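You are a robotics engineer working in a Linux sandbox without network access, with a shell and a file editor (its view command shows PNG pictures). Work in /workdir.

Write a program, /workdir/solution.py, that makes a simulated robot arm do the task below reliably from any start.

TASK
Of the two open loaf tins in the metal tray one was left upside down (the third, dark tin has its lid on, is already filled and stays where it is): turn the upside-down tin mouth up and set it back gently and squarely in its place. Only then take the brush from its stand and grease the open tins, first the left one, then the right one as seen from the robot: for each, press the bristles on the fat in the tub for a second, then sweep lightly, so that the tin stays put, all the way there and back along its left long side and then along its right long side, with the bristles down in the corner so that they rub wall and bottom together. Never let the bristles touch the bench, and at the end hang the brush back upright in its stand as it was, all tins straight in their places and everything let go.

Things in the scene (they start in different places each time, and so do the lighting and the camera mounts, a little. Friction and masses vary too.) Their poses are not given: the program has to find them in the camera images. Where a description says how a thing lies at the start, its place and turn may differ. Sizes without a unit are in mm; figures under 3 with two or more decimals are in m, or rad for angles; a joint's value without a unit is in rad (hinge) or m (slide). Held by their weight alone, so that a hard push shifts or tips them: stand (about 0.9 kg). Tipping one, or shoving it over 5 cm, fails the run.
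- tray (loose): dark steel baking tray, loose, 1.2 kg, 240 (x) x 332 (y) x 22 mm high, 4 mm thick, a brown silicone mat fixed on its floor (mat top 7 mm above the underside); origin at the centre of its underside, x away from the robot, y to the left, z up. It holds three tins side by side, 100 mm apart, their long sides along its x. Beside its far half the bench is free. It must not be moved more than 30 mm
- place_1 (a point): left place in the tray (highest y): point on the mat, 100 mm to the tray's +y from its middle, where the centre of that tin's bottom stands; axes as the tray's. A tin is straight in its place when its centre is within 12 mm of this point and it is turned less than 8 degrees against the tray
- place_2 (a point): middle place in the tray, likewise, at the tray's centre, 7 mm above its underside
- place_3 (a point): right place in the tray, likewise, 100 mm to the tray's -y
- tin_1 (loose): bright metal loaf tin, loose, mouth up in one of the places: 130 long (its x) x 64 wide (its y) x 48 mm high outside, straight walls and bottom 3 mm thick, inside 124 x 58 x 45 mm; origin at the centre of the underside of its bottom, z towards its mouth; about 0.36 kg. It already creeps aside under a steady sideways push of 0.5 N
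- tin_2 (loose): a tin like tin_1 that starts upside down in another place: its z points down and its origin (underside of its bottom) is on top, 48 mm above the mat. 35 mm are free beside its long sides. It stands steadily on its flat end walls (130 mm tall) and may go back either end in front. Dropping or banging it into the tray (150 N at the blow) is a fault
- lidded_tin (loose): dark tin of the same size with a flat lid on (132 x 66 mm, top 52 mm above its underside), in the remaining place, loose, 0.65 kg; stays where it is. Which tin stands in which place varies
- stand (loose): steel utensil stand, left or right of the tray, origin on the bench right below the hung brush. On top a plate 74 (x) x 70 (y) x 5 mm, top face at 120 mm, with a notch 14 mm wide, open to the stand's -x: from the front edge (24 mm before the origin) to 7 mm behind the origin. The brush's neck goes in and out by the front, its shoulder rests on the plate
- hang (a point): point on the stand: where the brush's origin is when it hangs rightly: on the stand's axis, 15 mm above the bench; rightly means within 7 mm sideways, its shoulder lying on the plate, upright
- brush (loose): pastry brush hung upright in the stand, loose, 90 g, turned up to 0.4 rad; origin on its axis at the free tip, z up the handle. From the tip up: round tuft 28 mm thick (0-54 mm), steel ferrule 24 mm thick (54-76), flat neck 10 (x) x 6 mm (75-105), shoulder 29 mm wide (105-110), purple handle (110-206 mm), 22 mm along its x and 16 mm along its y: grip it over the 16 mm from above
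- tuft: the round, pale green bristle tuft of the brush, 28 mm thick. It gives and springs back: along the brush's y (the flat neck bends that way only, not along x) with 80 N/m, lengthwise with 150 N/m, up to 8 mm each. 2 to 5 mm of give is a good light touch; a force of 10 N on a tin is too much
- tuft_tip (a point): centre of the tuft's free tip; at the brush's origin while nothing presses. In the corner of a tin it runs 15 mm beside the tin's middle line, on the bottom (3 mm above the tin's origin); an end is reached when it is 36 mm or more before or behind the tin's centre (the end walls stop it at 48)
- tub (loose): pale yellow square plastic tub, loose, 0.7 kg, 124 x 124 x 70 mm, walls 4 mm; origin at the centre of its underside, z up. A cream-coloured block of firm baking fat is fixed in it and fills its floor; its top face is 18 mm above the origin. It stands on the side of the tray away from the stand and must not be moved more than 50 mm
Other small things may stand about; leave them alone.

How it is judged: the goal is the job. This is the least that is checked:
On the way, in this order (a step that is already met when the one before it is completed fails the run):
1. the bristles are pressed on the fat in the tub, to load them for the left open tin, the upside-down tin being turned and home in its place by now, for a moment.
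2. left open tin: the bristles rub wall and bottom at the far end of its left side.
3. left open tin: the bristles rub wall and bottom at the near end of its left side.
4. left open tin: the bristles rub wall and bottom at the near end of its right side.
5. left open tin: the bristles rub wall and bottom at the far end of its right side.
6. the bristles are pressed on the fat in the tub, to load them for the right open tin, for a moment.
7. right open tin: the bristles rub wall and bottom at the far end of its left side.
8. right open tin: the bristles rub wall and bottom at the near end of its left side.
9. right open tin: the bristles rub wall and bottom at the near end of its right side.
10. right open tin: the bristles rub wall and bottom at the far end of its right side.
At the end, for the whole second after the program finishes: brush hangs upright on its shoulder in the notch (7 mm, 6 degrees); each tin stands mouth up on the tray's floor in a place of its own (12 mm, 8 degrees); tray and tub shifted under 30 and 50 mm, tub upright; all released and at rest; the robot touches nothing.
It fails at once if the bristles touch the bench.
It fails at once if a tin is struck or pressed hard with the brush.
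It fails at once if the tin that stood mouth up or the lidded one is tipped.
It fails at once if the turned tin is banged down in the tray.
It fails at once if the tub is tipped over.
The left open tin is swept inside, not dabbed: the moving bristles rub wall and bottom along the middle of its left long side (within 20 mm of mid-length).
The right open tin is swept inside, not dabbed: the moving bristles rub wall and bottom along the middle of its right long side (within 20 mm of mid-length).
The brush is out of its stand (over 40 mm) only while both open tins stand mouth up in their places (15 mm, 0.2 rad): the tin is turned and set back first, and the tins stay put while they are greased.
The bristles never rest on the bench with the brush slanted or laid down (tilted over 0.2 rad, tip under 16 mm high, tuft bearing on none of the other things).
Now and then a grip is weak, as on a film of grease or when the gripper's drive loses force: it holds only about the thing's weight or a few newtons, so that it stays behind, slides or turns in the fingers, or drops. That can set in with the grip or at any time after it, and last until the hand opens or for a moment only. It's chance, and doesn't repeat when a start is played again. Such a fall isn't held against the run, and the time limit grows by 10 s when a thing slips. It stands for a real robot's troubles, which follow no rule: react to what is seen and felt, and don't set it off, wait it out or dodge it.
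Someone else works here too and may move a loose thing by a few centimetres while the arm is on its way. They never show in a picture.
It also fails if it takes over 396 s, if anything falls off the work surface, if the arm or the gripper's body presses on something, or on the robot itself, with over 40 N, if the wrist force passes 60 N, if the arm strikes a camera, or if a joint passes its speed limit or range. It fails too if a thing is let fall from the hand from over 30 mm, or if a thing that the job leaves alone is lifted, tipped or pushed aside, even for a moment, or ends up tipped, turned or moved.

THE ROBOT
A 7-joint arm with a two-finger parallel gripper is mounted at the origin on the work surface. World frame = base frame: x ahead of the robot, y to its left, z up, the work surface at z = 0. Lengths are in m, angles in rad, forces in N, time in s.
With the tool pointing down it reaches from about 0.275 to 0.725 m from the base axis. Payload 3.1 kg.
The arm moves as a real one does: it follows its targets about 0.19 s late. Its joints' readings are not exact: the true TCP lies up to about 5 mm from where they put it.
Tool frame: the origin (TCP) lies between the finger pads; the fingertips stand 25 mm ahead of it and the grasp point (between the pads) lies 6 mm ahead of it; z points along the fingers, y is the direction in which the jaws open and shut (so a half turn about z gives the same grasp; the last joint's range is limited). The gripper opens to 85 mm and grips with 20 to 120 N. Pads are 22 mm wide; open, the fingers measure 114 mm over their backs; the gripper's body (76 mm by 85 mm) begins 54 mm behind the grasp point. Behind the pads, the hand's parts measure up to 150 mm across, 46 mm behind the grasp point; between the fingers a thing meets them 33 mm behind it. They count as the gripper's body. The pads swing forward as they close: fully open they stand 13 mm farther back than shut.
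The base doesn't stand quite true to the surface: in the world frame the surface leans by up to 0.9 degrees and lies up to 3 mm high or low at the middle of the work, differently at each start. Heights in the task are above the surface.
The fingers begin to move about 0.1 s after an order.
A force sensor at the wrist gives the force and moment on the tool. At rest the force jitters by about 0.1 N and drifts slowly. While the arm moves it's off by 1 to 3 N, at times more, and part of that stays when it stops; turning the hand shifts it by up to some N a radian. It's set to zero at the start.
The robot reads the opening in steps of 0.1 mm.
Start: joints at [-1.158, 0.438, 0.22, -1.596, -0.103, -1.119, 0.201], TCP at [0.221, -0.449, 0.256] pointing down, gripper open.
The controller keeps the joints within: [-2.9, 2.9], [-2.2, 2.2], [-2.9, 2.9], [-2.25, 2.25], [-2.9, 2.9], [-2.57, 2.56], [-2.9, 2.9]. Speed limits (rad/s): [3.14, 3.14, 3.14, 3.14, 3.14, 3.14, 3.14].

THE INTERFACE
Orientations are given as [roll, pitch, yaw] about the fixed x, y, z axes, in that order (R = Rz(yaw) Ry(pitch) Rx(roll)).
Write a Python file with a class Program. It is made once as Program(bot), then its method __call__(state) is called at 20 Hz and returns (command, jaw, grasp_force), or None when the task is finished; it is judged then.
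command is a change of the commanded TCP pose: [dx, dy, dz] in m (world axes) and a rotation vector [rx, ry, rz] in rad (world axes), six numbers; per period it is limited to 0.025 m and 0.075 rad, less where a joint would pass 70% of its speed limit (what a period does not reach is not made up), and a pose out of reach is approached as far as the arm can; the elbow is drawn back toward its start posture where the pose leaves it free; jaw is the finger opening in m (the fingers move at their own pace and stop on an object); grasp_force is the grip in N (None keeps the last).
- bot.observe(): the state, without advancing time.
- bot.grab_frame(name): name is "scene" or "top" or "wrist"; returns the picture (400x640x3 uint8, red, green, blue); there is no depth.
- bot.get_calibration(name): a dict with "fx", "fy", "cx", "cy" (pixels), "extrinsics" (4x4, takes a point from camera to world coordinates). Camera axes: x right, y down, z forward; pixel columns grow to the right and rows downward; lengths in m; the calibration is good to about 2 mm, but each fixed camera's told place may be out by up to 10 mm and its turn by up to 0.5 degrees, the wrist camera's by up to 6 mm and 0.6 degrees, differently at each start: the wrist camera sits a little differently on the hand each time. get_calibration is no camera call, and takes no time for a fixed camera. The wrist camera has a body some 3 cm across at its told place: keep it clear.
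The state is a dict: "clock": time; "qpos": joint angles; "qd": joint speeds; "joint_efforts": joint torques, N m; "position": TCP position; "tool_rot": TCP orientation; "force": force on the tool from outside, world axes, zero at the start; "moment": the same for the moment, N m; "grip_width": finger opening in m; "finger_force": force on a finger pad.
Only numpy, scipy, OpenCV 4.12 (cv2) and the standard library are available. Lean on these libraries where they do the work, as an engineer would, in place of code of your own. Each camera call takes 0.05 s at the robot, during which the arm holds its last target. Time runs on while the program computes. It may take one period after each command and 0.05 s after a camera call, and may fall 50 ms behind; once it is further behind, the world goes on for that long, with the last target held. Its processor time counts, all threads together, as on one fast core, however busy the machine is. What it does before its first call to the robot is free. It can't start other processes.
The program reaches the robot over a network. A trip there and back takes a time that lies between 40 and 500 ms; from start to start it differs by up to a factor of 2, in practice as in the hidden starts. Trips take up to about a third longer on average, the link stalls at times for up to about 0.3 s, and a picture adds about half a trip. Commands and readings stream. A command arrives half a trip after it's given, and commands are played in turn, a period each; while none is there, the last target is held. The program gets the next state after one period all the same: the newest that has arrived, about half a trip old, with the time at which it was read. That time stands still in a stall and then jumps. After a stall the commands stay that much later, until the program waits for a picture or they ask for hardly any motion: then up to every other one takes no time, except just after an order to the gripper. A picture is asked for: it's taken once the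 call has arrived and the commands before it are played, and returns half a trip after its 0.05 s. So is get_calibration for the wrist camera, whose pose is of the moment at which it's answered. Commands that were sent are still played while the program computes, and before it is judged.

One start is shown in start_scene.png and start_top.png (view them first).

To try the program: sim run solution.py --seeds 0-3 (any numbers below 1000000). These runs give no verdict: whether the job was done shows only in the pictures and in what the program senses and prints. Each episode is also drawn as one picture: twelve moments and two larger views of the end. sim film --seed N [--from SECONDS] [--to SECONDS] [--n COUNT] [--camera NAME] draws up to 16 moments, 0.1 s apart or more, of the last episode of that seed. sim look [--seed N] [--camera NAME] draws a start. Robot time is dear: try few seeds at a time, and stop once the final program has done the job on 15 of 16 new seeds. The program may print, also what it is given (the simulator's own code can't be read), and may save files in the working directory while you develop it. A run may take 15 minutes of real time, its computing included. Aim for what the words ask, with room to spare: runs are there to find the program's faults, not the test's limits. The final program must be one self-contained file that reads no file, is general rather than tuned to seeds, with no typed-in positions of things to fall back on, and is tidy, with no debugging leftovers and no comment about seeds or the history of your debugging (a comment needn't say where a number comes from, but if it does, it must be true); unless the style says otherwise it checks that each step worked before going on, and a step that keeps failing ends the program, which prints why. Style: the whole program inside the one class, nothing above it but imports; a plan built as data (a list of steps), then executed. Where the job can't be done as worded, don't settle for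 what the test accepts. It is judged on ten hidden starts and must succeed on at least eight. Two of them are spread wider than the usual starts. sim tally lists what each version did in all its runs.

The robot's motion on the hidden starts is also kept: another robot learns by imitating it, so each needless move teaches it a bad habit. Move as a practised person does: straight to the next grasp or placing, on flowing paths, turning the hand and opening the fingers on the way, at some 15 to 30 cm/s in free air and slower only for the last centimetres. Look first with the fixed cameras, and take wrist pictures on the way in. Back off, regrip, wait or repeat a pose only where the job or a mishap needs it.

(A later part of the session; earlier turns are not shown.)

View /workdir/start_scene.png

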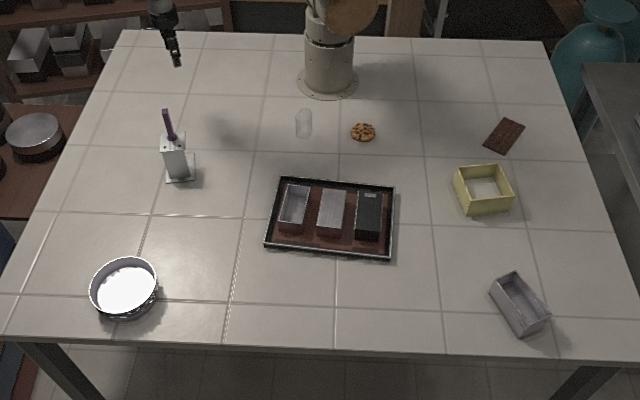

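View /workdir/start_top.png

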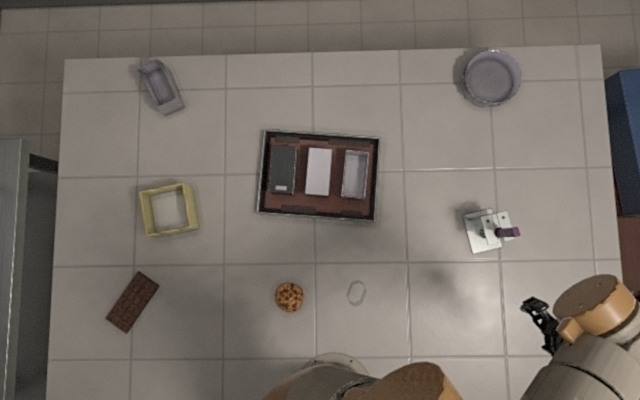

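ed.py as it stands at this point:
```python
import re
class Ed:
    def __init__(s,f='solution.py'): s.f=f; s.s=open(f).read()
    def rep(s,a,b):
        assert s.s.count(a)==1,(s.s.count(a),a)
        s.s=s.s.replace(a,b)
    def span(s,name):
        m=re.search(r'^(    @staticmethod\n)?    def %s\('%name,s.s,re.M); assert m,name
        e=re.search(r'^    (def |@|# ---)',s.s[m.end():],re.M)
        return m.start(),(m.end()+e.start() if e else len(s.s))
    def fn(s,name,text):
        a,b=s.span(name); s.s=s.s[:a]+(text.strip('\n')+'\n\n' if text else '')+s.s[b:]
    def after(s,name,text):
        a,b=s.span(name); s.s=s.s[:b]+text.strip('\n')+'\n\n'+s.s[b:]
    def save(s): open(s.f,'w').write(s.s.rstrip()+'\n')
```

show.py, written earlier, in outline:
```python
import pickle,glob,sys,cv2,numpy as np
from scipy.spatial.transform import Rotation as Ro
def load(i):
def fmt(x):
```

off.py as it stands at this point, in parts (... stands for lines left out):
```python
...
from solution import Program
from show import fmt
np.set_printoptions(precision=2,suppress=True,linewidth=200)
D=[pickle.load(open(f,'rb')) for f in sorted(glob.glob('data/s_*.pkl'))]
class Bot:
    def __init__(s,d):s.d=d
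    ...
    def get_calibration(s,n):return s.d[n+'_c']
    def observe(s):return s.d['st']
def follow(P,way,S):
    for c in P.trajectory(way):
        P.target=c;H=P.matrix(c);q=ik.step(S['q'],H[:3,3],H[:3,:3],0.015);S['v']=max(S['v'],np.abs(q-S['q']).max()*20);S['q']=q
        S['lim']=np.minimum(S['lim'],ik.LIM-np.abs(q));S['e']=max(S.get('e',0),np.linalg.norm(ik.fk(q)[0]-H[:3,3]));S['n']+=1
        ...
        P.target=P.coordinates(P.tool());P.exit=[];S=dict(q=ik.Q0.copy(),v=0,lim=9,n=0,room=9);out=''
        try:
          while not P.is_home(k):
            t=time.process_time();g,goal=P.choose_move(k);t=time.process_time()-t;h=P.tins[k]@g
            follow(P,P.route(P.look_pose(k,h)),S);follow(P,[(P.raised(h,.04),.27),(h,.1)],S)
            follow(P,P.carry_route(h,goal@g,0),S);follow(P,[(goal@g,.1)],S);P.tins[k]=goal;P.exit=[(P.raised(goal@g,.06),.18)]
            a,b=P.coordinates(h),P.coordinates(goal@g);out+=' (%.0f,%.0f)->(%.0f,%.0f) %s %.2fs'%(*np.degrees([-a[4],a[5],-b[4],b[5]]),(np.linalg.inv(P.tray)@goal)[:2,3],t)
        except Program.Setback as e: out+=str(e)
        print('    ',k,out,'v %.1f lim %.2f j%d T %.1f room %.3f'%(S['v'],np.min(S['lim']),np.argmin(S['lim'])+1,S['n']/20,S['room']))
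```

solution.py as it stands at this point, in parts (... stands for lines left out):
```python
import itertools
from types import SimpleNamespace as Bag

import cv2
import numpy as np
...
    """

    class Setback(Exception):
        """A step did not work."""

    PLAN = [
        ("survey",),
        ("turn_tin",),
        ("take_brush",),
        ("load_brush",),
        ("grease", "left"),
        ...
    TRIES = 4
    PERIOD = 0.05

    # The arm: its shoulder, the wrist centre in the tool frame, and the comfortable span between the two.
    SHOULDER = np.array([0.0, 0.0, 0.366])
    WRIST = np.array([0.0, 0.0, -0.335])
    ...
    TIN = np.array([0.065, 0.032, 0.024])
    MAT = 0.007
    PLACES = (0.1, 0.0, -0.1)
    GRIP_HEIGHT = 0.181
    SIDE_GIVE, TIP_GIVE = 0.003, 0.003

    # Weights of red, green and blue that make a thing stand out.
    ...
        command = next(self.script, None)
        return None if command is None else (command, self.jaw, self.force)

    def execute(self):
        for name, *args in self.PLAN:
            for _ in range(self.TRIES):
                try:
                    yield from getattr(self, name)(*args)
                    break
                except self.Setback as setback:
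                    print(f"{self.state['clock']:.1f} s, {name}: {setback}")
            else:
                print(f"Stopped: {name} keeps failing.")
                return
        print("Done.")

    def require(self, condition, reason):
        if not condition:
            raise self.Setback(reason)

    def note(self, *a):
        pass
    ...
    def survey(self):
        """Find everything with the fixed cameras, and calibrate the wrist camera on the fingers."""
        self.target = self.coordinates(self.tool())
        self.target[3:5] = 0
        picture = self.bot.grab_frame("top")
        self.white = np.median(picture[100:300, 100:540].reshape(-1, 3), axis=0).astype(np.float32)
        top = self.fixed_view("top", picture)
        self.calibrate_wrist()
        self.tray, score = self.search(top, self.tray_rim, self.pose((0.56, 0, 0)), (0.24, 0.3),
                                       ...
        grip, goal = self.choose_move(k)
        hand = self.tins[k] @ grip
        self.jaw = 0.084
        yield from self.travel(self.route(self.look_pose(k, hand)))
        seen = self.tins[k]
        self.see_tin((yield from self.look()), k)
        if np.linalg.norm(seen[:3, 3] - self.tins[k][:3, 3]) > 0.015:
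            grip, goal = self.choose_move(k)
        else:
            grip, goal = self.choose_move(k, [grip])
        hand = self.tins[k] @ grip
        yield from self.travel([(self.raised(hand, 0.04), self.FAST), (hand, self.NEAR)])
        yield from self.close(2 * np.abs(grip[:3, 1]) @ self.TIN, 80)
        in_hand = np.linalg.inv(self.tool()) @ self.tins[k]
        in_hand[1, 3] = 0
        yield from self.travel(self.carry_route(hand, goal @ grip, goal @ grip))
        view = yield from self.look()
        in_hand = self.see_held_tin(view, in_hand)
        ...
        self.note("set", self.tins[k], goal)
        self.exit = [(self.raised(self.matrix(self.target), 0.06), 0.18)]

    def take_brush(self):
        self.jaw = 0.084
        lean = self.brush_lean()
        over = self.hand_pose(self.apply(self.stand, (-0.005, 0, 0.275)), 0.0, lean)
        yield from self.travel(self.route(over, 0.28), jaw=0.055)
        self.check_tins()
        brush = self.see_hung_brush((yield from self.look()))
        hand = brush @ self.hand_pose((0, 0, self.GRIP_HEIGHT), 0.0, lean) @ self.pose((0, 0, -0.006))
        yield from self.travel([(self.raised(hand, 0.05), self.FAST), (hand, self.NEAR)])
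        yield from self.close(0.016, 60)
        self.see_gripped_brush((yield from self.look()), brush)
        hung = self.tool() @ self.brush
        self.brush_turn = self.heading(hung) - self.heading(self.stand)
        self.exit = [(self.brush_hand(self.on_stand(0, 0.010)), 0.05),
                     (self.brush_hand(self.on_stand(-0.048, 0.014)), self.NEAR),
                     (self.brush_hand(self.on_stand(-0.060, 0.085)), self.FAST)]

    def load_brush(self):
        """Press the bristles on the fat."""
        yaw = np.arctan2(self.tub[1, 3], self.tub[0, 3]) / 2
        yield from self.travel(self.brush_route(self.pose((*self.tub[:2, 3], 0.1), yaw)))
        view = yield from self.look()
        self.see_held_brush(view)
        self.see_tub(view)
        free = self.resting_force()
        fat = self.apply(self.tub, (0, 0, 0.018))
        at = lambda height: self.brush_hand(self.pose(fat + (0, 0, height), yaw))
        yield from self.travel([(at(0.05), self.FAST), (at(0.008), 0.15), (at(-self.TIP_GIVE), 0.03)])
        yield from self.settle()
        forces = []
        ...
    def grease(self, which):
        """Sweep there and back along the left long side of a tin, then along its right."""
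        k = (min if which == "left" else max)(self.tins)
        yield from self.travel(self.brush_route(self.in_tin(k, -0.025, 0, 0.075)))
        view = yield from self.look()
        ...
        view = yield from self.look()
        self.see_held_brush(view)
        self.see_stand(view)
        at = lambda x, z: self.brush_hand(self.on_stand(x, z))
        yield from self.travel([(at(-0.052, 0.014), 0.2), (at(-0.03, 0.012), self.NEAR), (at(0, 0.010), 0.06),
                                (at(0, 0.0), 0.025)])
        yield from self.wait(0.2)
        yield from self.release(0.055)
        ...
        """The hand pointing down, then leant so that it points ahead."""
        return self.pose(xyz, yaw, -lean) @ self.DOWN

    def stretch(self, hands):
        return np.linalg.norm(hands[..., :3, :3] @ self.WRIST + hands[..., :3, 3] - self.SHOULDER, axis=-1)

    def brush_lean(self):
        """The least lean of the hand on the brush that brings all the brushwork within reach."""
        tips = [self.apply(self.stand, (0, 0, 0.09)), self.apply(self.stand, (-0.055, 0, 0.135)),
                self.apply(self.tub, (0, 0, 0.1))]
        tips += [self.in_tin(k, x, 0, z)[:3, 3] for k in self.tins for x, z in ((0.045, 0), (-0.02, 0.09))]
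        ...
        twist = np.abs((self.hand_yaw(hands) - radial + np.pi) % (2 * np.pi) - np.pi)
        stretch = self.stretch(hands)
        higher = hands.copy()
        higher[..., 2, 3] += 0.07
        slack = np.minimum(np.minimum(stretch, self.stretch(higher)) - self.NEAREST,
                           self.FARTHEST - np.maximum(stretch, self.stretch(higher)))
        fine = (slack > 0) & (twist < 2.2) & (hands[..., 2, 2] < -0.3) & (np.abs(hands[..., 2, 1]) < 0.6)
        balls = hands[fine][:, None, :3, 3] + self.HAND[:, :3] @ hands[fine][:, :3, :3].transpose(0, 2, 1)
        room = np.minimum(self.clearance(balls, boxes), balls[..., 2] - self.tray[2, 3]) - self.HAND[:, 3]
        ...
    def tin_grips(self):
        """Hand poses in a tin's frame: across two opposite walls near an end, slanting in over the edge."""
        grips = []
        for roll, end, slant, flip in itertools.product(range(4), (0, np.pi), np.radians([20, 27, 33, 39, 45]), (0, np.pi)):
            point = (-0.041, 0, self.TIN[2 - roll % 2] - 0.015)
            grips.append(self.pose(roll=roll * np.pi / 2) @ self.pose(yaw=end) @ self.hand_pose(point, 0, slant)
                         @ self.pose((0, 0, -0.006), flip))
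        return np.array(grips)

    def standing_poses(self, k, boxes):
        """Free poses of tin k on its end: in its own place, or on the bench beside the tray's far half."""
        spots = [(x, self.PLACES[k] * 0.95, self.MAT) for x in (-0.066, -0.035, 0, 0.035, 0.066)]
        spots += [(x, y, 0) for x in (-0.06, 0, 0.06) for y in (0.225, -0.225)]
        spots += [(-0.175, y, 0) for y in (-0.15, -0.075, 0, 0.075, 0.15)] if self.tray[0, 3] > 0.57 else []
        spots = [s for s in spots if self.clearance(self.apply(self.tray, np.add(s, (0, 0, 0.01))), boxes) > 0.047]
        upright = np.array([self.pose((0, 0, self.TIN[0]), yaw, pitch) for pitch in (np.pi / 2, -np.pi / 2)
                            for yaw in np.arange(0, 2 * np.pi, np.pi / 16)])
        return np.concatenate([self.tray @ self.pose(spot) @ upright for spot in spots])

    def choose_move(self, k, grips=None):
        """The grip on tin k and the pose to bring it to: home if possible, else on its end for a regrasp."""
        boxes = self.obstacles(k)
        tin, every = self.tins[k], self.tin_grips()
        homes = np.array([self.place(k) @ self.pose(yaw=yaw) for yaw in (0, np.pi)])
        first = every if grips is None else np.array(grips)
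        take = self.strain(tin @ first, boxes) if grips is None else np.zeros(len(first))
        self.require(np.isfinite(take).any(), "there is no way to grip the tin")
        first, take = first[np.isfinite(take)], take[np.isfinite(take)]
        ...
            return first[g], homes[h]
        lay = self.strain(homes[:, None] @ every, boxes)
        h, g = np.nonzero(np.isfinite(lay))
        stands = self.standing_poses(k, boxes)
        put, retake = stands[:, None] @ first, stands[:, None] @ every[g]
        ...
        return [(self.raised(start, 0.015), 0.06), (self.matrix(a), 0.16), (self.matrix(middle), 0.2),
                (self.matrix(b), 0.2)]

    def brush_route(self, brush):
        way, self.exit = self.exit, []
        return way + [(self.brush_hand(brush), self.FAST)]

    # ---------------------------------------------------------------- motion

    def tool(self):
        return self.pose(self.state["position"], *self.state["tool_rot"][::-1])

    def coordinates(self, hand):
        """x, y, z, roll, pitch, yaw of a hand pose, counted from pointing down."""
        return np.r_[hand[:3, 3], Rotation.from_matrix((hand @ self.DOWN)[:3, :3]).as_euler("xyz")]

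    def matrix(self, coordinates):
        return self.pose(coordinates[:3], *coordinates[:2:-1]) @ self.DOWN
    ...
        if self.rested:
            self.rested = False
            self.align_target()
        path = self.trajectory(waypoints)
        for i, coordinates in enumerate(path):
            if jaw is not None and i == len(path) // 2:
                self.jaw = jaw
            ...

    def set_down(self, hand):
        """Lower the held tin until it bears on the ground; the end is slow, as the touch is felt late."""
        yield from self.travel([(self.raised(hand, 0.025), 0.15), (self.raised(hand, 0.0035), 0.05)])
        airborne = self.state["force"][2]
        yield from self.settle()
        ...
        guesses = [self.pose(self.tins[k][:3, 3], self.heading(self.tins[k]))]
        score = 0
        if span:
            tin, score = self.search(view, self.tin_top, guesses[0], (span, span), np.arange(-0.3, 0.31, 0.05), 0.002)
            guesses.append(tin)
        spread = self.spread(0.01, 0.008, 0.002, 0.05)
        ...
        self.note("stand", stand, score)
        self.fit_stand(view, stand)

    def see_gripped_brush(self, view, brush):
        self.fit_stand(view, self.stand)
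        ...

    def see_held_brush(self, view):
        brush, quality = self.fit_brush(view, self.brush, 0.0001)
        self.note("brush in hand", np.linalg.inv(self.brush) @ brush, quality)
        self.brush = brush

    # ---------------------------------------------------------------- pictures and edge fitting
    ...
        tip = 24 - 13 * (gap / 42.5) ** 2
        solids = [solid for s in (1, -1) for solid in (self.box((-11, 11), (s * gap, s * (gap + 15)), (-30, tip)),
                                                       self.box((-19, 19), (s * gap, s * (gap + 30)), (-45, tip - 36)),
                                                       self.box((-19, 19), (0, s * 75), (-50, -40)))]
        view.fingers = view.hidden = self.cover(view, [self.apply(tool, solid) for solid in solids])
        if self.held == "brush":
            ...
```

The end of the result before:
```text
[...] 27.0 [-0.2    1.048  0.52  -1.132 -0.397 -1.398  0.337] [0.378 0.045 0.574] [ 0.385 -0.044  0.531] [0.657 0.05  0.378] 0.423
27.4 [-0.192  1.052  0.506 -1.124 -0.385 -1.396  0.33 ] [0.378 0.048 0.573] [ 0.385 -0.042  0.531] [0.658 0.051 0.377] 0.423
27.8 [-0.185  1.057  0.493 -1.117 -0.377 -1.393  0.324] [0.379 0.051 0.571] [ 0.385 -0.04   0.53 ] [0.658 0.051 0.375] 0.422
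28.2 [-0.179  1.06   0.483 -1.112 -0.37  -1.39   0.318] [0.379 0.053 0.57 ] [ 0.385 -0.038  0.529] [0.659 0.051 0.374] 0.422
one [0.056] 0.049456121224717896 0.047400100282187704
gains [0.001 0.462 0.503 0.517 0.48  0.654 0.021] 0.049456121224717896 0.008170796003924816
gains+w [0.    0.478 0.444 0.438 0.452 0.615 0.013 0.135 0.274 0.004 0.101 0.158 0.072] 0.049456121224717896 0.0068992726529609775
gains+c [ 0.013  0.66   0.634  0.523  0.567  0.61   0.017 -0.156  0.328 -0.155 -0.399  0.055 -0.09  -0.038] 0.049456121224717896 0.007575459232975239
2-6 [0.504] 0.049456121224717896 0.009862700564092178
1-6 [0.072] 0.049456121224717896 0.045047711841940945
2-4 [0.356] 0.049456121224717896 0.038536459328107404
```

```bash
cd /workdir; python3 - <<'E'
from ed import Ed
e=Ed()
a=e.s.index("    # The arm: its shoulder");b=e.s.index("    DOWN = ")
e.s=e.s[:a]+'''    # The arm: the offset before each joint and before the TCP, the joint axes, ranges and resting posture.
    LINKS = np.array([(0, 0, 0), (0, 0, 366), (0, 119.4, 0), (0, 0, 416.6), (0, -99.4, 0), (0, 0, 326.8), (0, -74, 0),
                      (0, 0, 335.2)]) / 1000
    AXES = np.array([(0, 0, 1), (0, 1, 0), (0, 0, 1), (0, -1, 0), (0, 0, 1), (0, -1, 0), (0, 0, 1)], float)
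    RANGES = np.array([2.9, 2.2, 2.9, 2.25, 2.9, 2.56, 2.9])
    ELBOW_PULL = 0.5 * np.array([0, 1, 1, 1, 1, 1, 0])
    # The comfortable distances from the shoulder to the wrist.
    NEAREST, FARTHEST = 0.37, 0.705
    # Balls that enclose the fingers, the hand and the camera: x, y, z, radius in the tool frame.
    HAND = np.array([(0, 47, 8, 10), (0, -47, 8, 10), (0, 48, -15, 11), (0, -48, -15, 11), (0, 53, -45, 19),
                     (0, -53, -45, 19), (0, 0, -90, 48), (0, 0, -150, 52), (0, 0, -210, 55), (0, 0, -270, 60),
                     (0, 0, -335, 80), (73, 9, -118, 32)]) / 1000
'''+e.s[b:]
e.rep('''        """A step did not work."""
''','''        """A step did not work; the remedy is the steps to do before trying it again."""

        def __init__(self, reason, remedy=()):
            super().__init__(reason)
            self.remedy = list(remedy)
''')
e.fn('execute','''
    def execute(self):
        todo, failures = list(self.PLAN), Counter()
        while todo:
            name, *arguments = step = todo[0]
            try:
                yield from getattr(self, name)(*arguments)
                todo.pop(0)
            except self.Setback as setback:
                print(f"{self.state['clock']:.1f} s, {name}: {setback}")
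                failures[step] += 1
                if failures[step] == self.TRIES:
                    print(f"Stopped: {name} keeps failing.")
                    return
                todo[:0] = setback.remedy
        print("Done.")
''')
e.fn('require','''
    def require(self, condition, reason, remedy=()):
        if not condition:
            raise self.Setback(reason, remedy)
''')
e.rep("import itertools\n","import itertools\nfrom collections import Counter\n")
e.rep("        self.target[3:5] = 0\n","        self.target[3:5] = 0\n        self.posture = self.state[\"qpos\"].copy()\n")
e.rep("top = self.fixed_view(\"top\", picture)","top = self.bench = self.fixed_view(\"top\", picture)")
e.fn('stretch','''
    def stretch(self, hands):
        """The distance from the shoulder to the wrist."""
        return np.linalg.norm(hands[..., :3, 3] - hands[..., :3, :3] @ self.LINKS[7] - self.LINKS[1], axis=-1)
''')
e.rep('''        higher[..., 2, 3] += 0.07
''','''        higher[..., 2, 3] = np.maximum(higher[..., 2, 3], self.CARRY_HEIGHT)
''')
e.rep("    GRIP_HEIGHT = ","    CARRY_HEIGHT = 0.18\n    GRIP_HEIGHT = ")
e.rep("np.radians([20, 27, 33, 39, 45])","np.radians([15, 21, 27, 33, 39, 45])")
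e.rep("hands[..., 2, 2] < -0.3","hands[..., 2, 2] < -0.22")
e.fn('standing_poses','''
    def standing_poses(self, k, boxes):
        """Free poses of tin k on its end: in its own place, or on bare bench next to the tray."""
        spots = [(x, self.PLACES[k] * 0.95, self.MAT) for x in (-0.066, -0.033, 0, 0.033, 0.066)]
        beside = [(x, y, 0) for x in (-0.06, 0, 0.06) for y in (0.225, -0.225)]
        before = [(-0.175, y, 0) for y in (-0.15, -0.075, 0, 0.075, 0.15)]
        spots += [spot for spot in beside + before if self.is_bare(self.tray @ self.pose(spot))]
        spots = [s for s in spots if self.clearance(self.apply(self.tray, np.add(s, (0, 0, 0.01))), boxes) > 0.047]
        upright = np.array([self.pose((0, 0, self.TIN[0]), yaw, pitch) for pitch in (np.pi / 2, -np.pi / 2)
                            for yaw in np.arange(0, 2 * np.pi, np.pi / 16)])
        return np.concatenate([self.tray @ self.pose(spot) @ upright for spot in spots])

    def is_bare(self, spot):
        """Whether the first top picture shows plain bench at a spot, clear of the robot's foot."""
        patch = cv2.medianBlur(self.flatten(self.bench, spot, (0.04, 0.04), 0.004), 5)
        return spot[0, 3] > 0.36 and np.ptp(patch, axis=(0, 1)).max() < 0.3 * patch.mean()
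''')
e.fn('choose_move','''
    def options(self, k, boxes, grips):
        """Ways to bring tin k home, the easiest first: lists of one or two (grip, goal) moves."""
        tin, every = self.tins[k], self.tin_grips()
        homes = np.array([self.place(k) @ self.pose(yaw=yaw) for yaw in (0, np.pi)])
        first = every if grips is None else np.array(grips)
        take = self.strain(tin @ first, boxes) if grips is None else np.zeros(len(first))
        first, take = first[np.isfinite(take)], take[np.isfinite(take)]
        take = take + 0.5 * self.effort(self.matrix(self.target), tin @ first)
        direct = take + self.strain(homes[:, None] @ first, boxes) + self.effort(tin @ first, homes[:, None] @ first)
        for h, g in self.cheapest(direct):
            yield [(first[g], homes[h])]
        lay = self.strain(homes[:, None] @ every, boxes)
        h, second = np.nonzero(np.isfinite(lay))
        stands = self.standing_poses(k, boxes)
        put, retake = stands[:, None] @ first, stands[:, None] @ every[second]
        there = take + self.strain(put, boxes) + self.effort(tin @ first, put)
        back = lay[h, second] + self.strain(retake, boxes) + self.effort(retake, homes[h] @ every[second])
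        total = there[:, :, None] + back[:, None] + self.effort(put[:, :, None], retake[:, None])
        for s, g, j in self.cheapest(total):
            yield [(first[g], stands[s]), (every[second[j]], homes[h[j]])]

    @staticmethod
    def cheapest(costs, count=30):
        """Indices of finite costs, rising, and ever more thinly sampled so that they differ."""
        order = np.argsort(costs, axis=None)[:np.isfinite(costs).sum()]
        ranks = np.unique(np.geomspace(1, len(order), count).astype(int)) - 1 if len(order) else []
        return [np.unravel_index(order[rank], costs.shape) for rank in ranks]

    def rehearse(self, k, moves, boxes, holding):
        """Play moves on the arm model; returns the least margin to joint limits and obstacles, in metres."""
        tin, at, q, leaving, margin = self.tins[k], self.target, self.state["qpos"], self.exit, np.inf
        for grip, goal in moves:
            hand, end = tin @ grip, goal @ grip
            way = self.carry_route(hand, end, holding) + [(end, 0.03)]
            if not holding:
                way = leaving + self.route(leaving[-1][0] if leaving else self.matrix(at), self.look_pose(tin, hand)) + [(hand, 0.05)] + way
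            points, _, joints, balls = self.pace(at, q, way)
            room = np.minimum(self.clearance(balls[..., :3], boxes), balls[..., 2]) - balls[..., 3]
            margin = min(margin, room.min(), 0.1 * (self.RANGES - np.abs(joints)).min())
            tin, at, q, leaving, holding = goal, points[-1], joints[-1], [(self.raised(end, 0.06), 0.05)], False
        return margin

    def choose_move(self, k, grips=None, holding=False):
        """The grip on tin k and the pose to bring it to: home if possible, else on its end for a regrasp."""
        boxes, best = self.obstacles(k), (0.0, None)
        for moves in self.options(k, boxes, grips):
            if best[1] and len(moves) > len(best[1]):
                break
            margin = self.rehearse(k, moves, boxes, holding)
            self.note("option", len(moves), margin)
            if margin > best[0]:
                best = (margin, moves)
            if margin > 0.006:
                break
        self.require(best[1], "there is no clear way to bring the tin home")
        return best[1][0]
''')
e.fn('look_pose','''
    def look_pose(self, tin, hand):
        """A pose on the way in to a grip from which the wrist camera has the tin in view."""
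        standing = abs(tin[2, 0]) > 0.7
        return self.raised(hand @ self.pose((0, 0, -0.035)), 0.055) if standing else self.raised(hand, 0.11)
''')
e.fn('route','''
    def route(self, start, goal):
        """Waypoints for the empty hand: over the brush if it is in the way, upright through a big turn."""
        a, b = self.coordinates(start), self.coordinates(goal)
        points = np.linspace(a, b, 21)
        if abs(a[5] - b[5]) > 1.5 or a[4] * b[4] < -0.2:
            via = points[[6, 14]]
            via[:, 2] = max(a[2], b[2]) + 0.02
            via[:, 4] *= 0.35 if abs(a[5] - b[5]) > 1.5 else 1
        else:
            near = np.flatnonzero(np.linalg.norm(points[:, :2] - self.stand[:2, 3], axis=1) < 0.15)
            via = points[sorted({near[0], near[-1]} - {0, 20}) if len(near) else []]
        via[np.linalg.norm(via[:, :2] - self.stand[:2, 3], axis=1) < 0.15, 2] = 0.28
        return [(self.matrix(point), self.FAST) for point in via] + [(goal, self.FAST)]
''')
e.fn('carry_route','''
    def carry_route(self, start, end, lifted=False):
        """Waypoints that lift a tin so high that it would clear its neighbours hanging, and turn it over its goal."""
        a, b = self.coordinates(start), self.coordinates(end)
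        height = self.CARRY_HEIGHT + self.tray[2, 3]
        a[2], b[2] = max(height, a[2] + 0.01), max(height, b[2] + 0.03)
        a[4] += 0.25 * (b[4] - a[4]) * (start[2, 3] < 0.08)
        lift = [] if lifted else [(self.raised(start, 0.012), 0.06), (self.raised(start, 0.04), 0.16)]
        return lift + [(self.matrix(a), 0.2), (self.matrix(b), 0.2)]
''')
e.fn('brush_route','''
    def brush_route(self, brush):
        """Waypoints for the hand with the brush, bowed away from the robot's foot."""
        start, goal = self.last_pose(), self.brush_hand(brush)
        middle = (self.coordinates(start) + self.coordinates(goal)) / 2
        short = self.NEAREST + 0.06 - self.stretch(self.matrix(middle))
        middle[:2] *= 1 + 1.3 * short / np.hypot(*middle[:2])
        return [(self.matrix(middle), self.FAST)] * bool(short > 0) + [(goal, self.FAST)]

    def last_pose(self):
        """Where the hand will be once it has left the last place of work."""
        return self.exit[-1][0] if self.exit else self.matrix(self.target)
''')
e.fn('trajectory','''
    def arm(self, q):
        """The TCP's pose, the Jacobian and the joints' places at joint angles q."""
        R, p, places, axes = np.eye(3), np.zeros(3), np.zeros((7, 3)), np.zeros((7, 3))
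        for i in range(7):
            places[i] = p = p + R @ self.LINKS[i]
            axes[i] = R @ self.AXES[i]
            R = R @ cv2.Rodrigues(self.AXES[i] * q[i])[0]
        p = p + R @ self.LINKS[7]
        return p, R * (-1, -1, 1), np.vstack([np.cross(axes, p - places).T, axes.T]), places

    def follow(self, q, position, rotation, seconds):
        """The joint angles with which the controller reaches a nearby pose, and the joints' places."""
        pull = self.ELBOW_PULL * min(seconds, 1.0) * (self.posture - q)
        for _ in range(2):
            p, R, J, places = self.arm(q)
            error = np.r_[position - p, cv2.Rodrigues(rotation @ R.T)[0].ravel()]
            q = q + pull + J.T @ np.linalg.solve(J @ J.T + 1e-5 * np.eye(6), error - J @ pull)
            pull = 0 * pull
        return q, places

    def pace(self, start, q, waypoints):
        """Timed coordinates along waypoints, with the joint angles and the balls that enclose arm and hand."""
        points, times, joints, balls = [start], [0.0], [], []
        hand = self.matrix(start)
        q, _ = self.follow(q, hand[:3, 3], hand[:3, :3], 0)
        for hand, speed in waypoints:
            a, b = points[-1], self.coordinates(hand)
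            length, turn = np.linalg.norm(b[:3] - a[:3]), np.linalg.norm(b[3:] - a[3:])
            count = int(max(length / 0.05, turn / 0.2)) + 1
            seconds = max(length / speed, turn / 1.25, abs(b[4] - a[4]) / 0.85, 1e-4) / count
            leg = np.linspace(a, b, count + 1)[1:]
            for point, R in zip(leg, Rotation.from_euler("xyz", leg[:, 3:]).as_matrix() * (1, -1, -1)):
                before = q
                q, places = self.follow(q, point[:3], R, seconds)
                points.append(point)
                times.append(times[-1] + max(seconds, min(np.abs(q - before).max() / 1.6, 1.0)))
                joints.append(q)
                forearm = places[4] + np.linspace(0, 1, 6)[:, None] * (places[5] - places[4])
                balls.append(np.r_[np.c_[forearm, [0.075] * 6], np.c_[point[:3] + self.HAND[6:, :3] @ R.T, self.HAND[6:, 3]]])
        return np.array(points), np.array(times), np.array(joints), np.array(balls)

    def trajectory(self, waypoints):
        """One set of coordinates per period along the waypoints, with rounded corners and gentle ends."""
        points, times, _, _ = self.pace(self.target, self.state["qpos"], waypoints)
        kernel = np.hanning(12)[1:-1]
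        clock = np.arange(2 - len(kernel), times[-1] / self.PERIOD + len(kernel)) * self.PERIOD
        return np.stack([np.convolve(np.interp(clock, times, axis), kernel / kernel.sum(), "valid")
                         for axis in points.T], axis=1)
''')
e.rep('''        path = self.trajectory(waypoints)
        for i,''','''        path, self.exit = self.trajectory(self.exit + waypoints), []
        for i,''')
e.rep("self.route(self.look_pose(k, hand))","self.route(self.last_pose(), self.look_pose(self.tins[k], hand))")
e.rep("self.route(over, 0.28)","self.route(self.last_pose(), over)")
e.rep("self.carry_route(hand, goal @ grip, goal @ grip)","self.carry_route(hand, goal @ grip)")
e.rep('''        if np.linalg.norm(seen[:3, 3] - self.tins[k][:3, 3]) > 0.015:
            grip, goal = self.choose_move(k)
        else:
            grip, goal = self.choose_move(k, [grip])
''','''        if np.linalg.norm(seen[:3, 3] - self.tins[k][:3, 3]) > 0.025:
            grip, goal = self.choose_move(k)
        else:
            goal = self.tray @ np.linalg.inv(tray) @ goal
''')
e.rep("        seen = self.tins[k]\n","        seen, tray = self.tins[k], self.tray\n")
e.rep("(self.raised(hand, 0.025), 0.15), (self.raised(hand, 0.0035), 0.05)","(self.raised(hand, 0.025), 0.2), (self.raised(hand, 0.004), 0.05)")
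e.rep("self.box((-19, 19), (0, s * 75), (-50, -40)))]","self.box((-19, 19), (0, s * 75), (-50, -40)),\n                                                       self.box((-30, 32), (0, s * 40), (-80, -72)))]")
e.rep("SIDE_GIVE, TIP_GIVE = 0.003, 0.003","SIDE_GIVE, TIP_GIVE = 0.0032, 0.0038")
e.rep("(at(-self.TIP_GIVE), 0.03)]","(at(-self.TIP_GIVE - 0.001), 0.03)]")
e.fn('take_brush','''
    def take_brush(self):
        """Grip the brush, lift it off its shoulder, and see that it came along."""
        lean = self.brush_lean()
        over = self.hand_pose(self.apply(self.stand, (-0.005, 0, 0.28)), 0.0, lean)
        yield from self.travel(self.route(self.last_pose(), over), jaw=0.06)
        self.check_tins()
        brush = self.see_hung_brush((yield from self.look()))
        hand = brush @ self.hand_pose((0, 0, self.GRIP_HEIGHT), 0.0, lean) @ self.pose((0, 0, -0.006))
        yield from self.travel([(self.raised(hand, 0.05), self.FAST), (hand, self.NEAR)])
        yield from self.close(0.016, 60)
        self.brush_turn = self.heading(brush) - self.heading(self.stand)
        self.brush, self.held = np.linalg.inv(hand) @ brush, "brush"
        gripped_at = self.tool()[2, 3] - hand[2, 3]
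        yield from self.travel([(self.brush_hand(self.on_stand(0, 0.011, self.brush_turn / 2)), 0.04)])
        view = yield from self.look()
        before = self.stand[2, 3]
        self.fit_stand(view, self.stand)
        self.brush = self.brush @ self.pose((0, 0, self.stand[2, 3] - before - gripped_at))
        self.note("gripped", self.brush, self.stand[2, 3] - before, gripped_at)
        self.note("lifted", *self.fit_brush(view, self.brush, 0.01))
        self.exit = [(self.brush_hand(self.on_stand(-0.048, 0.014)), self.NEAR),
                     (self.brush_hand(self.on_stand(-0.06, 0.12)), self.FAST)]
''')
e.fn('see_gripped_brush','')
e.fn('on_stand','''
    def on_stand(self, x, z, turn=0.0):
        """The brush x behind and z above its hanging place."""
        return self.stand @ self.pose((x, 0, 0.015 + z), turn)
''')
e.rep('''        at = lambda x, z: self.brush_hand(self.on_stand(x, z))''','''        at = lambda *where: self.brush_hand(self.on_stand(*where))''')
e.rep("(at(0, 0.0), 0.025)","(at(0, 0.001, self.brush_turn), 0.025)")
e.rep("self.apply(self.stand, (-0.055, 0, 0.135))","self.apply(self.stand, (-0.06, 0, 0.135))")
e.rep('''        self.note("brush in hand", np.linalg.inv(self.brush) @ brush, quality)
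''','''        self.note("brush in hand", np.linalg.inv(self.brush) @ brush, quality, np.linalg.inv(self.brush) @ self.fit_brush(view, self.brush, 0.01)[0])
''')
e.rep('''            tin, score = self.search(view, self.tin_top, guesses[0]''','''            tin, score = self.search(view, self.tin_top, guesses[0]''')
e.save()
E
cat > off.py <<'E'
import pickle,glob,time,sys,numpy as np
from solution import Program
from show import fmt
np.set_printoptions(precision=2,suppress=True,linewidth=200)
D=[pickle.load(open(f,'rb')) for f in sorted(glob.glob('data/s_*.pkl'))]
class Bot:
    def __init__(s,d):s.d=d
    def grab_frame(s,n):return s.d[n]
    def get_calibration(s,n):return s.d[n+'_c']
    def observe(s):return s.d['st']
def follow(P,way,S):
    path=P.trajectory(P.exit+way);P.exit=[]
    for c in list(path)+[path[-1]]*15:
        P.target=c;H=P.matrix(c);q,pl=P.follow(P.state['qpos'],H[:3,3],H[:3,:3],0.05);S['v']=max(S['v'],np.abs(q-P.state['qpos']).max()*20);P.state=dict(P.state,qpos=q)
        S['lim']=np.minimum(S['lim'],P.RANGES-np.abs(q));S['n']+=1
        balls=P.apply(H,P.HAND[:,:3]);S['room']=min(S['room'],(P.clearance(balls,P.obstacles(P.turned))-P.HAND[:,3]).min(),P.clearance(np.linspace(pl[4],pl[5],9),P.obstacles(P.turned)).min()-.075)
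if __name__=='__main__':
  for i,d in enumerate(D):
    P=Program(Bot(d));P.state=d['st'];N=[];P.note=lambda *a:N.append(a);list(P.survey())
    print(i,P.tray[:2,3],P.stand[:2,3],P.tub[:2,3],'lean %.2f'%P.brush_lean())
    for k in range(3):
        P.turned=k;P.lidded=(k+1)%3;P.tins={k:P.place(k)@P.pose(roll=np.pi),(k+2)%3:P.place((k+2)%3)};P.state=d['st']
        P.target=P.coordinates(P.tool());P.exit=[];S=dict(v=0,lim=9,n=0,room=9);out=''
        try:
          while not P.is_home(k):
            N.clear();t=time.process_time();g,goal=P.choose_move(k);t=time.process_time()-t;h=P.tins[k]@g
            follow(P,P.route(P.last_pose(),P.look_pose(P.tins[k],h)),S);follow(P,[(P.raised(h,.04),.27),(h,.1)],S)
            follow(P,P.carry_route(h,goal@g),S);follow(P,[(goal@g,.05)],S);P.tins[k]=goal;P.exit=[(P.raised(goal@g,.06),.18)]
            a,b=P.coordinates(h),P.coordinates(goal@g);out+=' (%.0f,%.0f)>(%.0f,%.0f) %s %d:%.2fs'%(*np.degrees([-a[4],a[5],-b[4],b[5]]),(np.linalg.inv(P.tray)@goal)[:2,3],len(N),t)
        except Program.Setback as e: out+=str(e)+str([round(n[2],3) for n in N])
        print('    ',k,out,'v %.1f lim %.2f j%d T %.1f room %.3f'%(S['v'],np.min(S['lim']),np.argmin(S['lim'])+1,S['n']/20,S['room']))
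E
OMP_NUM_THREADS=1 python3 off.py
```

```text
0 [ 0.61 -0.05] [ 0.47 -0.43] [0.41 0.35] lean 0.04
     0  (27,-9)>(-63,-99) [-0.18  0.07] 18:1.32s (-57,81)>(33,-9) [-0.   0.1] 1:0.04s v 1.6 lim 0.09 j4 T 25.6 room 0.008
     1  (33,-9)>(-57,92) [-0.03  0.  ] 1:0.09s (-57,-88)>(33,-9) [0. 0.] 1:0.04s v 1.6 lim 0.07 j4 T 25.4 room 0.008
     2  (33,-9)>(-57,69) [-0.18 -0.07] 1:0.09s (-57,-111)>(33,-9) [-0.  -0.1] 1:0.04s v 1.6 lim 0.11 j4 T 24.9 room 0.009
1 [0.58 0.03] [ 0.47 -0.27] [0.48 0.48] lean 0.14
     0  (21,8)>(-69,110) [-0.07  0.1 ] 25:1.78s (-63,-70)>(27,8) [0.  0.1] 1:0.04s v 1.6 lim 0.02 j4 T 25.8 room 0.008
     1  (21,8)>(-69,98) [-0.03  0.  ] 4:0.29s (-63,-82)>(27,8) [ 0. -0.] 1:0.04s v 1.6 lim 0.07 j4 T 25.4 room 0.007
     2  (33,8)>(-57,-104) [-0.17  0.  ] 7:0.49s (-57,76)>(33,8) [ 0.  -0.1] 1:0.04s v 1.6 lim 0.08 j4 T 25.6 room 0.009
2 [0.68 0.02] [0.5  0.37] [ 0.49 -0.28] lean 0.16
     0  (33,-8)>(-57,127) [-0.17  0.  ] 18:1.25s (-45,-53)>(45,-8) [0.  0.1] 1:0.04s v 1.8 lim 0.09 j4 T 26.6 room 0.006
     1  (39,-8)>(-51,-86) [-0.07  0.  ] 4:0.29s (-45,94)>(45,-8) [0. 0.] 1:0.04s v 1.6 lim 0.09 j4 T 25.3 room 0.006
     2  (45,-8)>(-45,82) [-0.07 -0.1 ] 1:0.09s (-45,-98)>(45,-8) [ 0.  -0.1] 1:0.04s v 1.7 lim 0.09 j4 T 25.4 room 0.009
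3 [0.65 0.02] [ 0.39 -0.34] [0.53 0.4 ] lean 0.10
     0  (27,1)>(-63,103) [-0.07  0.1 ] 13:0.91s (-51,-77)>(39,1) [-0.   0.1] 1:0.04s v 1.9 lim 0.09 j4 T 26.1 room 0.007
     1  (33,1)>(-57,91) [-0.07 -0.  ] 4:0.29s (-51,-89)>(39,1) [ 0. -0.] 1:0.04s v 1.7 lim 0.08 j4 T 25.6 room 0.007
     2  (39,1)>(-51,-100) [-0.07 -0.1 ] 1:0.08s (-51,80)>(39,1) [ 0.  -0.1] 1:0.04s v 1.6 lim 0.10 j4 T 25.4 room 0.009
4 [ 0.66 -0.07] [ 0.58 -0.39] [0.47 0.3 ] lean 0.18
     0  (39,-8)>(-51,93) [-0.07  0.1 ] 4:0.29s (-45,-87)>(45,-8) [-0.   0.1] 1:0.04s v 1.6 lim 0.07 j4 T 25.9 room 0.006
     1  (45,-8)>(-45,-98) [-0.07  0.  ] 1:0.09s (-51,82)>(39,-8) [-0.  0.] 1:0.04s v 1.6 lim 0.08 j4 T 25.1 room 0.006
     2  (39,-8)>(-51,71) [-0.17 -0.07] 1:0.09s (-51,-109)>(39,-8) [ 0.  -0.1] 1:0.04s v 1.6 lim 0.16 j4 T 25.1 room 0.009
5 [ 0.55 -0.07] [0.37 0.34] [ 0.45 -0.41] lean 0.00
     0  (-15,-4)>(75,-61) [-0.18  0.07] 16:1.00s (-69,-61)>(21,-4) [0.  0.1] 1:0.04s v 1.8 lim 0.08 j4 T 25.4 room 0.008
     1  (21,-4)>(-69,86) [-0.  0.] 8:0.49s (75,86)>(-15,-4) [ 0. -0.] 1:0.04s v 1.7 lim 0.07 j4 T 25.1 room 0.006
     2  (21,-4)>(-69,-106) [-0.18 -0.07] 1:0.08s (-69,74)>(21,-4) [-0.  -0.1] 1:0.04s v 1.6 lim 0.14 j4 T 24.9 room 0.009
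6 [0.53 0.08] [0.42 0.37] [ 0.39 -0.26] lean 0.00
     0  (-15,-2)>(75,-103) [ 0.06 -0.22] 10:0.68s (-69,-103)>(21,-2) [0.  0.1] 2:0.07s v 1.6 lim 0.08 j4 T 26.1 room 0.008
     1  (-15,-2)>(75,122) [-0.07  0.  ] 8:0.54s (-69,122)>(21,-2) [0. 0.] 1:0.06s v 1.8 lim 0.03 j4 T 26.4 room 0.003
     2  (-21,-2)>(69,77) [ 0.06 -0.22] 21:1.35s (-75,77)>(15,-2) [ 0.  -0.1] 1:0.04s v 1.7 lim 0.24 j4 T 25.4 room 0.010
7 [ 0.56 -0.02] [ 0.39 -0.38] [0.54 0.25] lean 0.00
     0 there is no clear way to bring the tin home[] v 0.0 lim 9.00 j1 T 0.0 room 9.000
     1  (-15,-5)>(75,85) [ 0. -0.] 8:0.51s (-69,85)>(21,-5) [ 0. -0.] 1:0.04s v 1.7 lim 0.11 j4 T 25.5 room 0.007
     2  (21,-5)>(-69,96) [-0.07 -0.1 ] 1:0.08s (-69,-84)>(21,-5) [ 0.  -0.1] 1:0.04s v 1.6 lim 0.10 j4 T 25.0 room 0.007
8 [0.58 0.02] [ 0.4  -0.44] [0.59 0.3 ] lean 0.06
     0  (15,5)>(-75,117) [-0.07  0.1 ] 15:1.20s (-63,-63)>(27,5) [0.  0.1] 1:0.04s v 1.6 lim 0.07 j4 T 26.0 room 0.008
     1  (21,5)>(-69,-96) [-0.07 -0.  ] 2:0.15s (-63,84)>(27,5) [ 0. -0.] 1:0.04s v 1.6 lim 0.07 j4 T 25.4 room 0.008
     2  (27,5)>(-63,-96) [ 0.  -0.1] 1:0.08s (-63,84)>(27,5) [ 0.  -0.1] 1:0.04s v 1.6 lim 0.09 j4 T 25.1 room 0.009
9 [0.63 0.11] [0.34 0.33] [ 0.57 -0.31] lean 0.08
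     0  (15,5)>(-75,-74) [-0.17 -0.15] 27:1.86s (-57,106)>(33,5) [0.  0.1] 3:0.21s v 1.6 lim 0.05 j4 T 26.1 room 0.005
     1  (27,5)>(-63,-108) [-0.17 -0.15] 26:1.98s (-57,72)>(33,5) [0. 0.] 1:0.04s v 1.6 lim 0.05 j4 T 26.0 room 0.008
     2  (33,5)>(-57,-85) [-0.07 -0.1 ] 2:0.15s (-51,95)>(39,5) [ 0.  -0.1] 1:0.04s v 1.6 lim 0.07 j4 T 25.2 room 0.009
10 [ 0.45 -0.07] [ 0.45 -0.46] [0.38 0.45] lean 0.00
     0  (-27,-9)>(63,93) [0.03 0.1 ] 1:0.08s (63,-87)>(-27,-9) [0.  0.1] 1:0.04s v 1.8 lim 0.10 j4 T 25.9 room 0.008
     1  (-33,-9)>(57,70) [ 0. -0.] 2:0.15s (63,-110)>(-27,-9) [ 0. -0.] 1:0.04s v 1.7 lim 0.12 j4 T 25.7 room 0.008
     2  (-27,-9)>(63,59) [ 0.  -0.1] 1:0.08s (63,-121)>(-27,-9) [ 0.  -0.1] 1:0.04s v 1.8 lim 0.15 j4 T 25.4 room 0.009
11 [0.68 0.05] [0.39 0.31] [ 0.38 -0.37] lean 0.16
     0  (27,-6)>(-63,-108) [-0.17 -0.15] 24:1.71s (-63,72)>(27,-6) [0.  0.1] 4:0.15s v 1.6 lim 0.13 j4 T 26.2 room 0.008
     1  (33,-6)>(-57,-85) [-0.07 -0.  ] 8:0.59s (-45,95)>(45,-6) [ 0. -0.] 1:0.04s v 1.6 lim 0.11 j4 T 25.4 room 0.006
     2  (45,-6)>(-45,84) [-0.07 -0.1 ] 1:0.09s (-51,-96)>(39,-6) [ 0.  -0.1] 1:0.04s v 1.7 lim 0.08 j4 T 25.5 room 0.009
12 [ 0.68 -0.06] [ 0.38 -0.31] [0.46 0.34] lean 0.22
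     0  (39,-6)>(-51,95) [-0.07  0.1 ] 4:0.32s (-45,-85)>(45,-6) [0.  0.1] 1:0.04s v 1.6 lim 0.08 j4 T 26.1 room 0.006
     1  (45,-6)>(-45,84) [-0.07  0.  ] 1:0.09s (-45,-96)>(45,-6) [0. 0.] 1:0.05s v 1.8 lim 0.09 j4 T 25.6 room 0.006
     2  (45,-6)>(-45,-107) [-0.07 -0.09] 1:0.11s (-45,73)>(45,-6) [ 0.  -0.1] 1:0.04s v 1.6 lim 0.17 j4 T 25.2 room 0.009
13 [0.66 0.02] [0.55 0.34] [ 0.59 -0.32] lean 0.16
     0  (27,-5)>(-63,119) [-0.18  0.08] 17:1.20s (-45,-61)>(45,-5) [0.  0.1] 1:0.04s v 1.6 lim 0.11 j4 T 26.4 room 0.006
     1  (33,-5)>(-57,-72) [-0.18  0.  ] 13:0.92s (-51,108)>(39,-5) [0. 0.] 1:0.04s v 1.6 lim 0.10 j4 T 25.6 room 0.007
     2  (39,-5)>(-51,86) [-0.07 -0.1 ] 1:0.09s (-51,-95)>(39,-5) [-0.  -0.1] 1:0.04s v 1.6 lim 0.11 j4 T 25.4 room 0.008
14 [0.64 0.05] [0.41 0.44] [ 0.55 -0.31] lean 0.10
     0  (21,7)>(-69,-49) [-0.17  0.15] 23:1.55s (-51,131)>(39,7) [0.  0.1] 1:0.05s v 1.6 lim 0.09 j4 T 26.1 room 0.007
     1  (27,7)>(-63,-94) [-0.07  0.  ] 11:0.73s (-51,86)>(39,7) [ 0. -0.] 1:0.04s v 1.6 lim 0.10 j4 T 25.6 room 0.007
     2  (39,7)>(-51,-94) [-0.07 -0.1 ] 1:0.09s (-51,86)>(39,7) [ 0.  -0.1] 1:0.04s v 1.6 lim 0.07 j4 T 25.2 room 0.009
15 [0.55 0.01] [0.4  0.33] [ 0.55 -0.43] lean 0.20
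     0  (21,-8)>(-69,-110) [-0.06 -0.22] 25:1.72s (-63,70)>(27,-8) [0.  0.1] 1:0.04s v 1.6 lim 0.01 j4 T 25.9 room 0.008
     1  (-15,-8)>(75,-42) [-0.17  0.08] 11:0.68s (-69,-42)>(21,-8) [0. 0.] 1:0.04s v 1.8 lim 0.10 j4 T 25.4 room 0.008
     2  (21,-8)>(-69,48) [-0.06 -0.22] 12:0.73s (75,48)>(-15,-8) [-0.  -0.1] 1:0.04s v 1.7 lim 0.06 j4 T 25.1 room 0.010
16 [0.62 0.  ] [0.48 0.42] [ 0.4  -0.34] lean 0.06
     0  (21,-3)>(-69,110) [-0.17 -0.  ] 21:1.42s (-51,-70)>(39,-3) [0.  0.1] 1:0.04s v 1.8 lim 0.11 j4 T 26.3 room 0.007
     1  (27,-3)>(-63,110) [-0.17  0.08] 24:1.57s (-57,-70)>(33,-3) [ 0. -0.] 1:0.04s v 1.6 lim 0.10 j4 T 25.8 room 0.008
     2  (33,-3)>(-57,-104) [-0.07 -0.1 ] 1:0.09s (-57,76)>(33,-3) [ 0.  -0.1] 1:0.04s v 1.6 lim 0.10 j4 T 25.1 room 0.009
17 [0.61 0.02] [0.41 0.26] [ 0.54 -0.4 ] lean 0.10
     0  (21,-3)>(-69,-82) [-0.07  0.1 ] 26:1.75s (-63,98)>(27,-3) [0.  0.1] 3:0.17s v 1.6 lim 0.09 j4 T 25.6 room 0.004
     1  (27,-3)>(-63,53) [-0.17 -0.07] 25:1.64s (-63,-127)>(27,-3) [-0.  0.] 1:0.04s v 1.6 lim 0.07 j4 T 25.6 room 0.008
     2  (33,-3)>(-57,76) [-0.07 -0.1 ] 3:0.22s (-63,-104)>(27,-3) [ 0.  -0.1] 1:0.04s v 1.6 lim 0.07 j4 T 24.9 room 0.009
18 [0.67 0.12] [0.44 0.44] [ 0.37 -0.26] lean 0.26
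     0  (27,-8)>(-63,127) [-0.17  0.  ] 23:1.58s (-45,-53)>(45,-8) [0.  0.1] 1:0.04s v 1.6 lim 0.10 j4 T 26.9 room 0.006
     1  (33,-8)>(-57,-98) [-0.17 -0.07] 16:1.13s (-45,82)>(45,-8) [0. 0.] 1:0.05s v 1.6 lim 0.07 j4 T 25.9 room 0.006
     2  (33,-8)>(-57,-87) [-0.07 -0.09] 6:0.43s (-51,93)>(39,-8) [ 0.  -0.1] 1:0.05s v 1.6 lim 0.10 j4 T 25.2 room 0.009
19 [ 0.49 -0.06] [0.42 0.42] [ 0.4  -0.41] lean 0.00
     0  (-21,-8)>(69,71) [-0.06 -0.22] 24:1.58s (69,-109)>(-21,-8) [0.  0.1] 1:0.05s v 1.9 lim 0.07 j4 T 26.4 room 0.008
     1  (-21,-8)>(69,82) [0.07 0.  ] 5:0.34s (69,-98)>(-21,-8) [0. 0.] 1:0.04s v 1.8 lim 0.19 j4 T 25.6 room 0.008
     2  (15,-8)>(-75,-109) [-0.03 -0.09] 1:0.08s (69,-109)>(-21,-8) [ 0.  -0.1] 1:0.04s v 1.7 lim 0.07 j4 T 25.0 room 0.010
20 [ 0.49 -0.06] [ 0.46 -0.37] [0.4  0.41] lean 0.00
     0  (-27,-8)>(63,105) [0.03 0.09] 18:1.09s (69,-75)>(-21,-8) [0.  0.1] 1:0.04s v 1.7 lim 0.22 j4 T 25.9 room 0.008
     1  (-27,-8)>(63,105) [0.   0.22] 20:1.32s (69,-75)>(-21,-8) [ 0. -0.] 1:0.04s v 1.7 lim 0.18 j4 T 26.0 room 0.008
     2  (-27,-8)>(63,139) [-0.06  0.23] 25:1.65s (69,-41)>(-21,-8) [ 0.  -0.1] 1:0.04s v 1.7 lim 0.06 j4 T 26.2 room 0.009
21 [ 0.58 -0.08] [0.51 0.42] [ 0.35 -0.32] lean 0.04
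     0  (21,1)>(-69,-78) [-0.18  0.15] 1:0.08s (-69,102)>(21,1) [-0.   0.1] 1:0.04s v 1.6 lim 0.08 j4 T 25.4 room 0.008
     1  (27,1)>(-63,-101) [-0.07 -0.  ] 1:0.08s (-63,79)>(27,1) [0. 0.] 1:0.04s v 1.6 lim 0.08 j4 T 25.1 room 0.008
     2  (33,1)>(-57,-112) [-0.03 -0.09] 1:0.09s (-57,68)>(33,1) [ 0.  -0.1] 1:0.04s v 1.6 lim 0.07 j4 T 24.9 room 0.009
22 [0.59 0.06] [ 0.46 -0.44] [0.46 0.43] lean 0.02
     0  (15,-8)>(-75,-131) [-0.06 -0.22] 26:1.79s (-51,49)>(39,-8) [-0.   0.1] 1:0.04s v 1.7 lim 0.11 j4 T 26.4 room 0.007
     1  (21,-8)>(-69,105) [-0.07  0.  ] 12:0.80s (-63,-75)>(27,-8) [ 0. -0.] 1:0.04s v 1.6 lim 0.07 j4 T 25.8 room 0.008
     2  (21,-8)>(-69,105) [-0.07 -0.1 ] 2:0.14s (-63,-75)>(27,-8) [-0.  -0.1] 1:0.04s v 1.6 lim 0.11 j4 T 25.4 room 0.009
23 [ 0.61 -0.13] [0.52 0.43] [ 0.35 -0.41] lean 0.10
     0  (27,3)>(-63,-99) [-0.07  0.1 ] 1:0.08s (-63,81)>(27,3) [-0.   0.1] 1:0.04s v 1.6 lim 0.10 j4 T 25.2 room 0.008
     1  (33,3)>(-57,-110) [-0.07 -0.  ] 2:0.15s (-51,70)>(39,3) [-0. -0.] 1:0.04s v 1.6 lim 0.07 j4 T 25.1 room 0.007
     2  (39,3)>(-51,-110) [-0.07 -0.1 ] 6:0.39s (-45,70)>(45,3) [-0.  -0.1] 1:0.04s v 1.6 lim 0.11 j4 T 24.8 room 0.009
```

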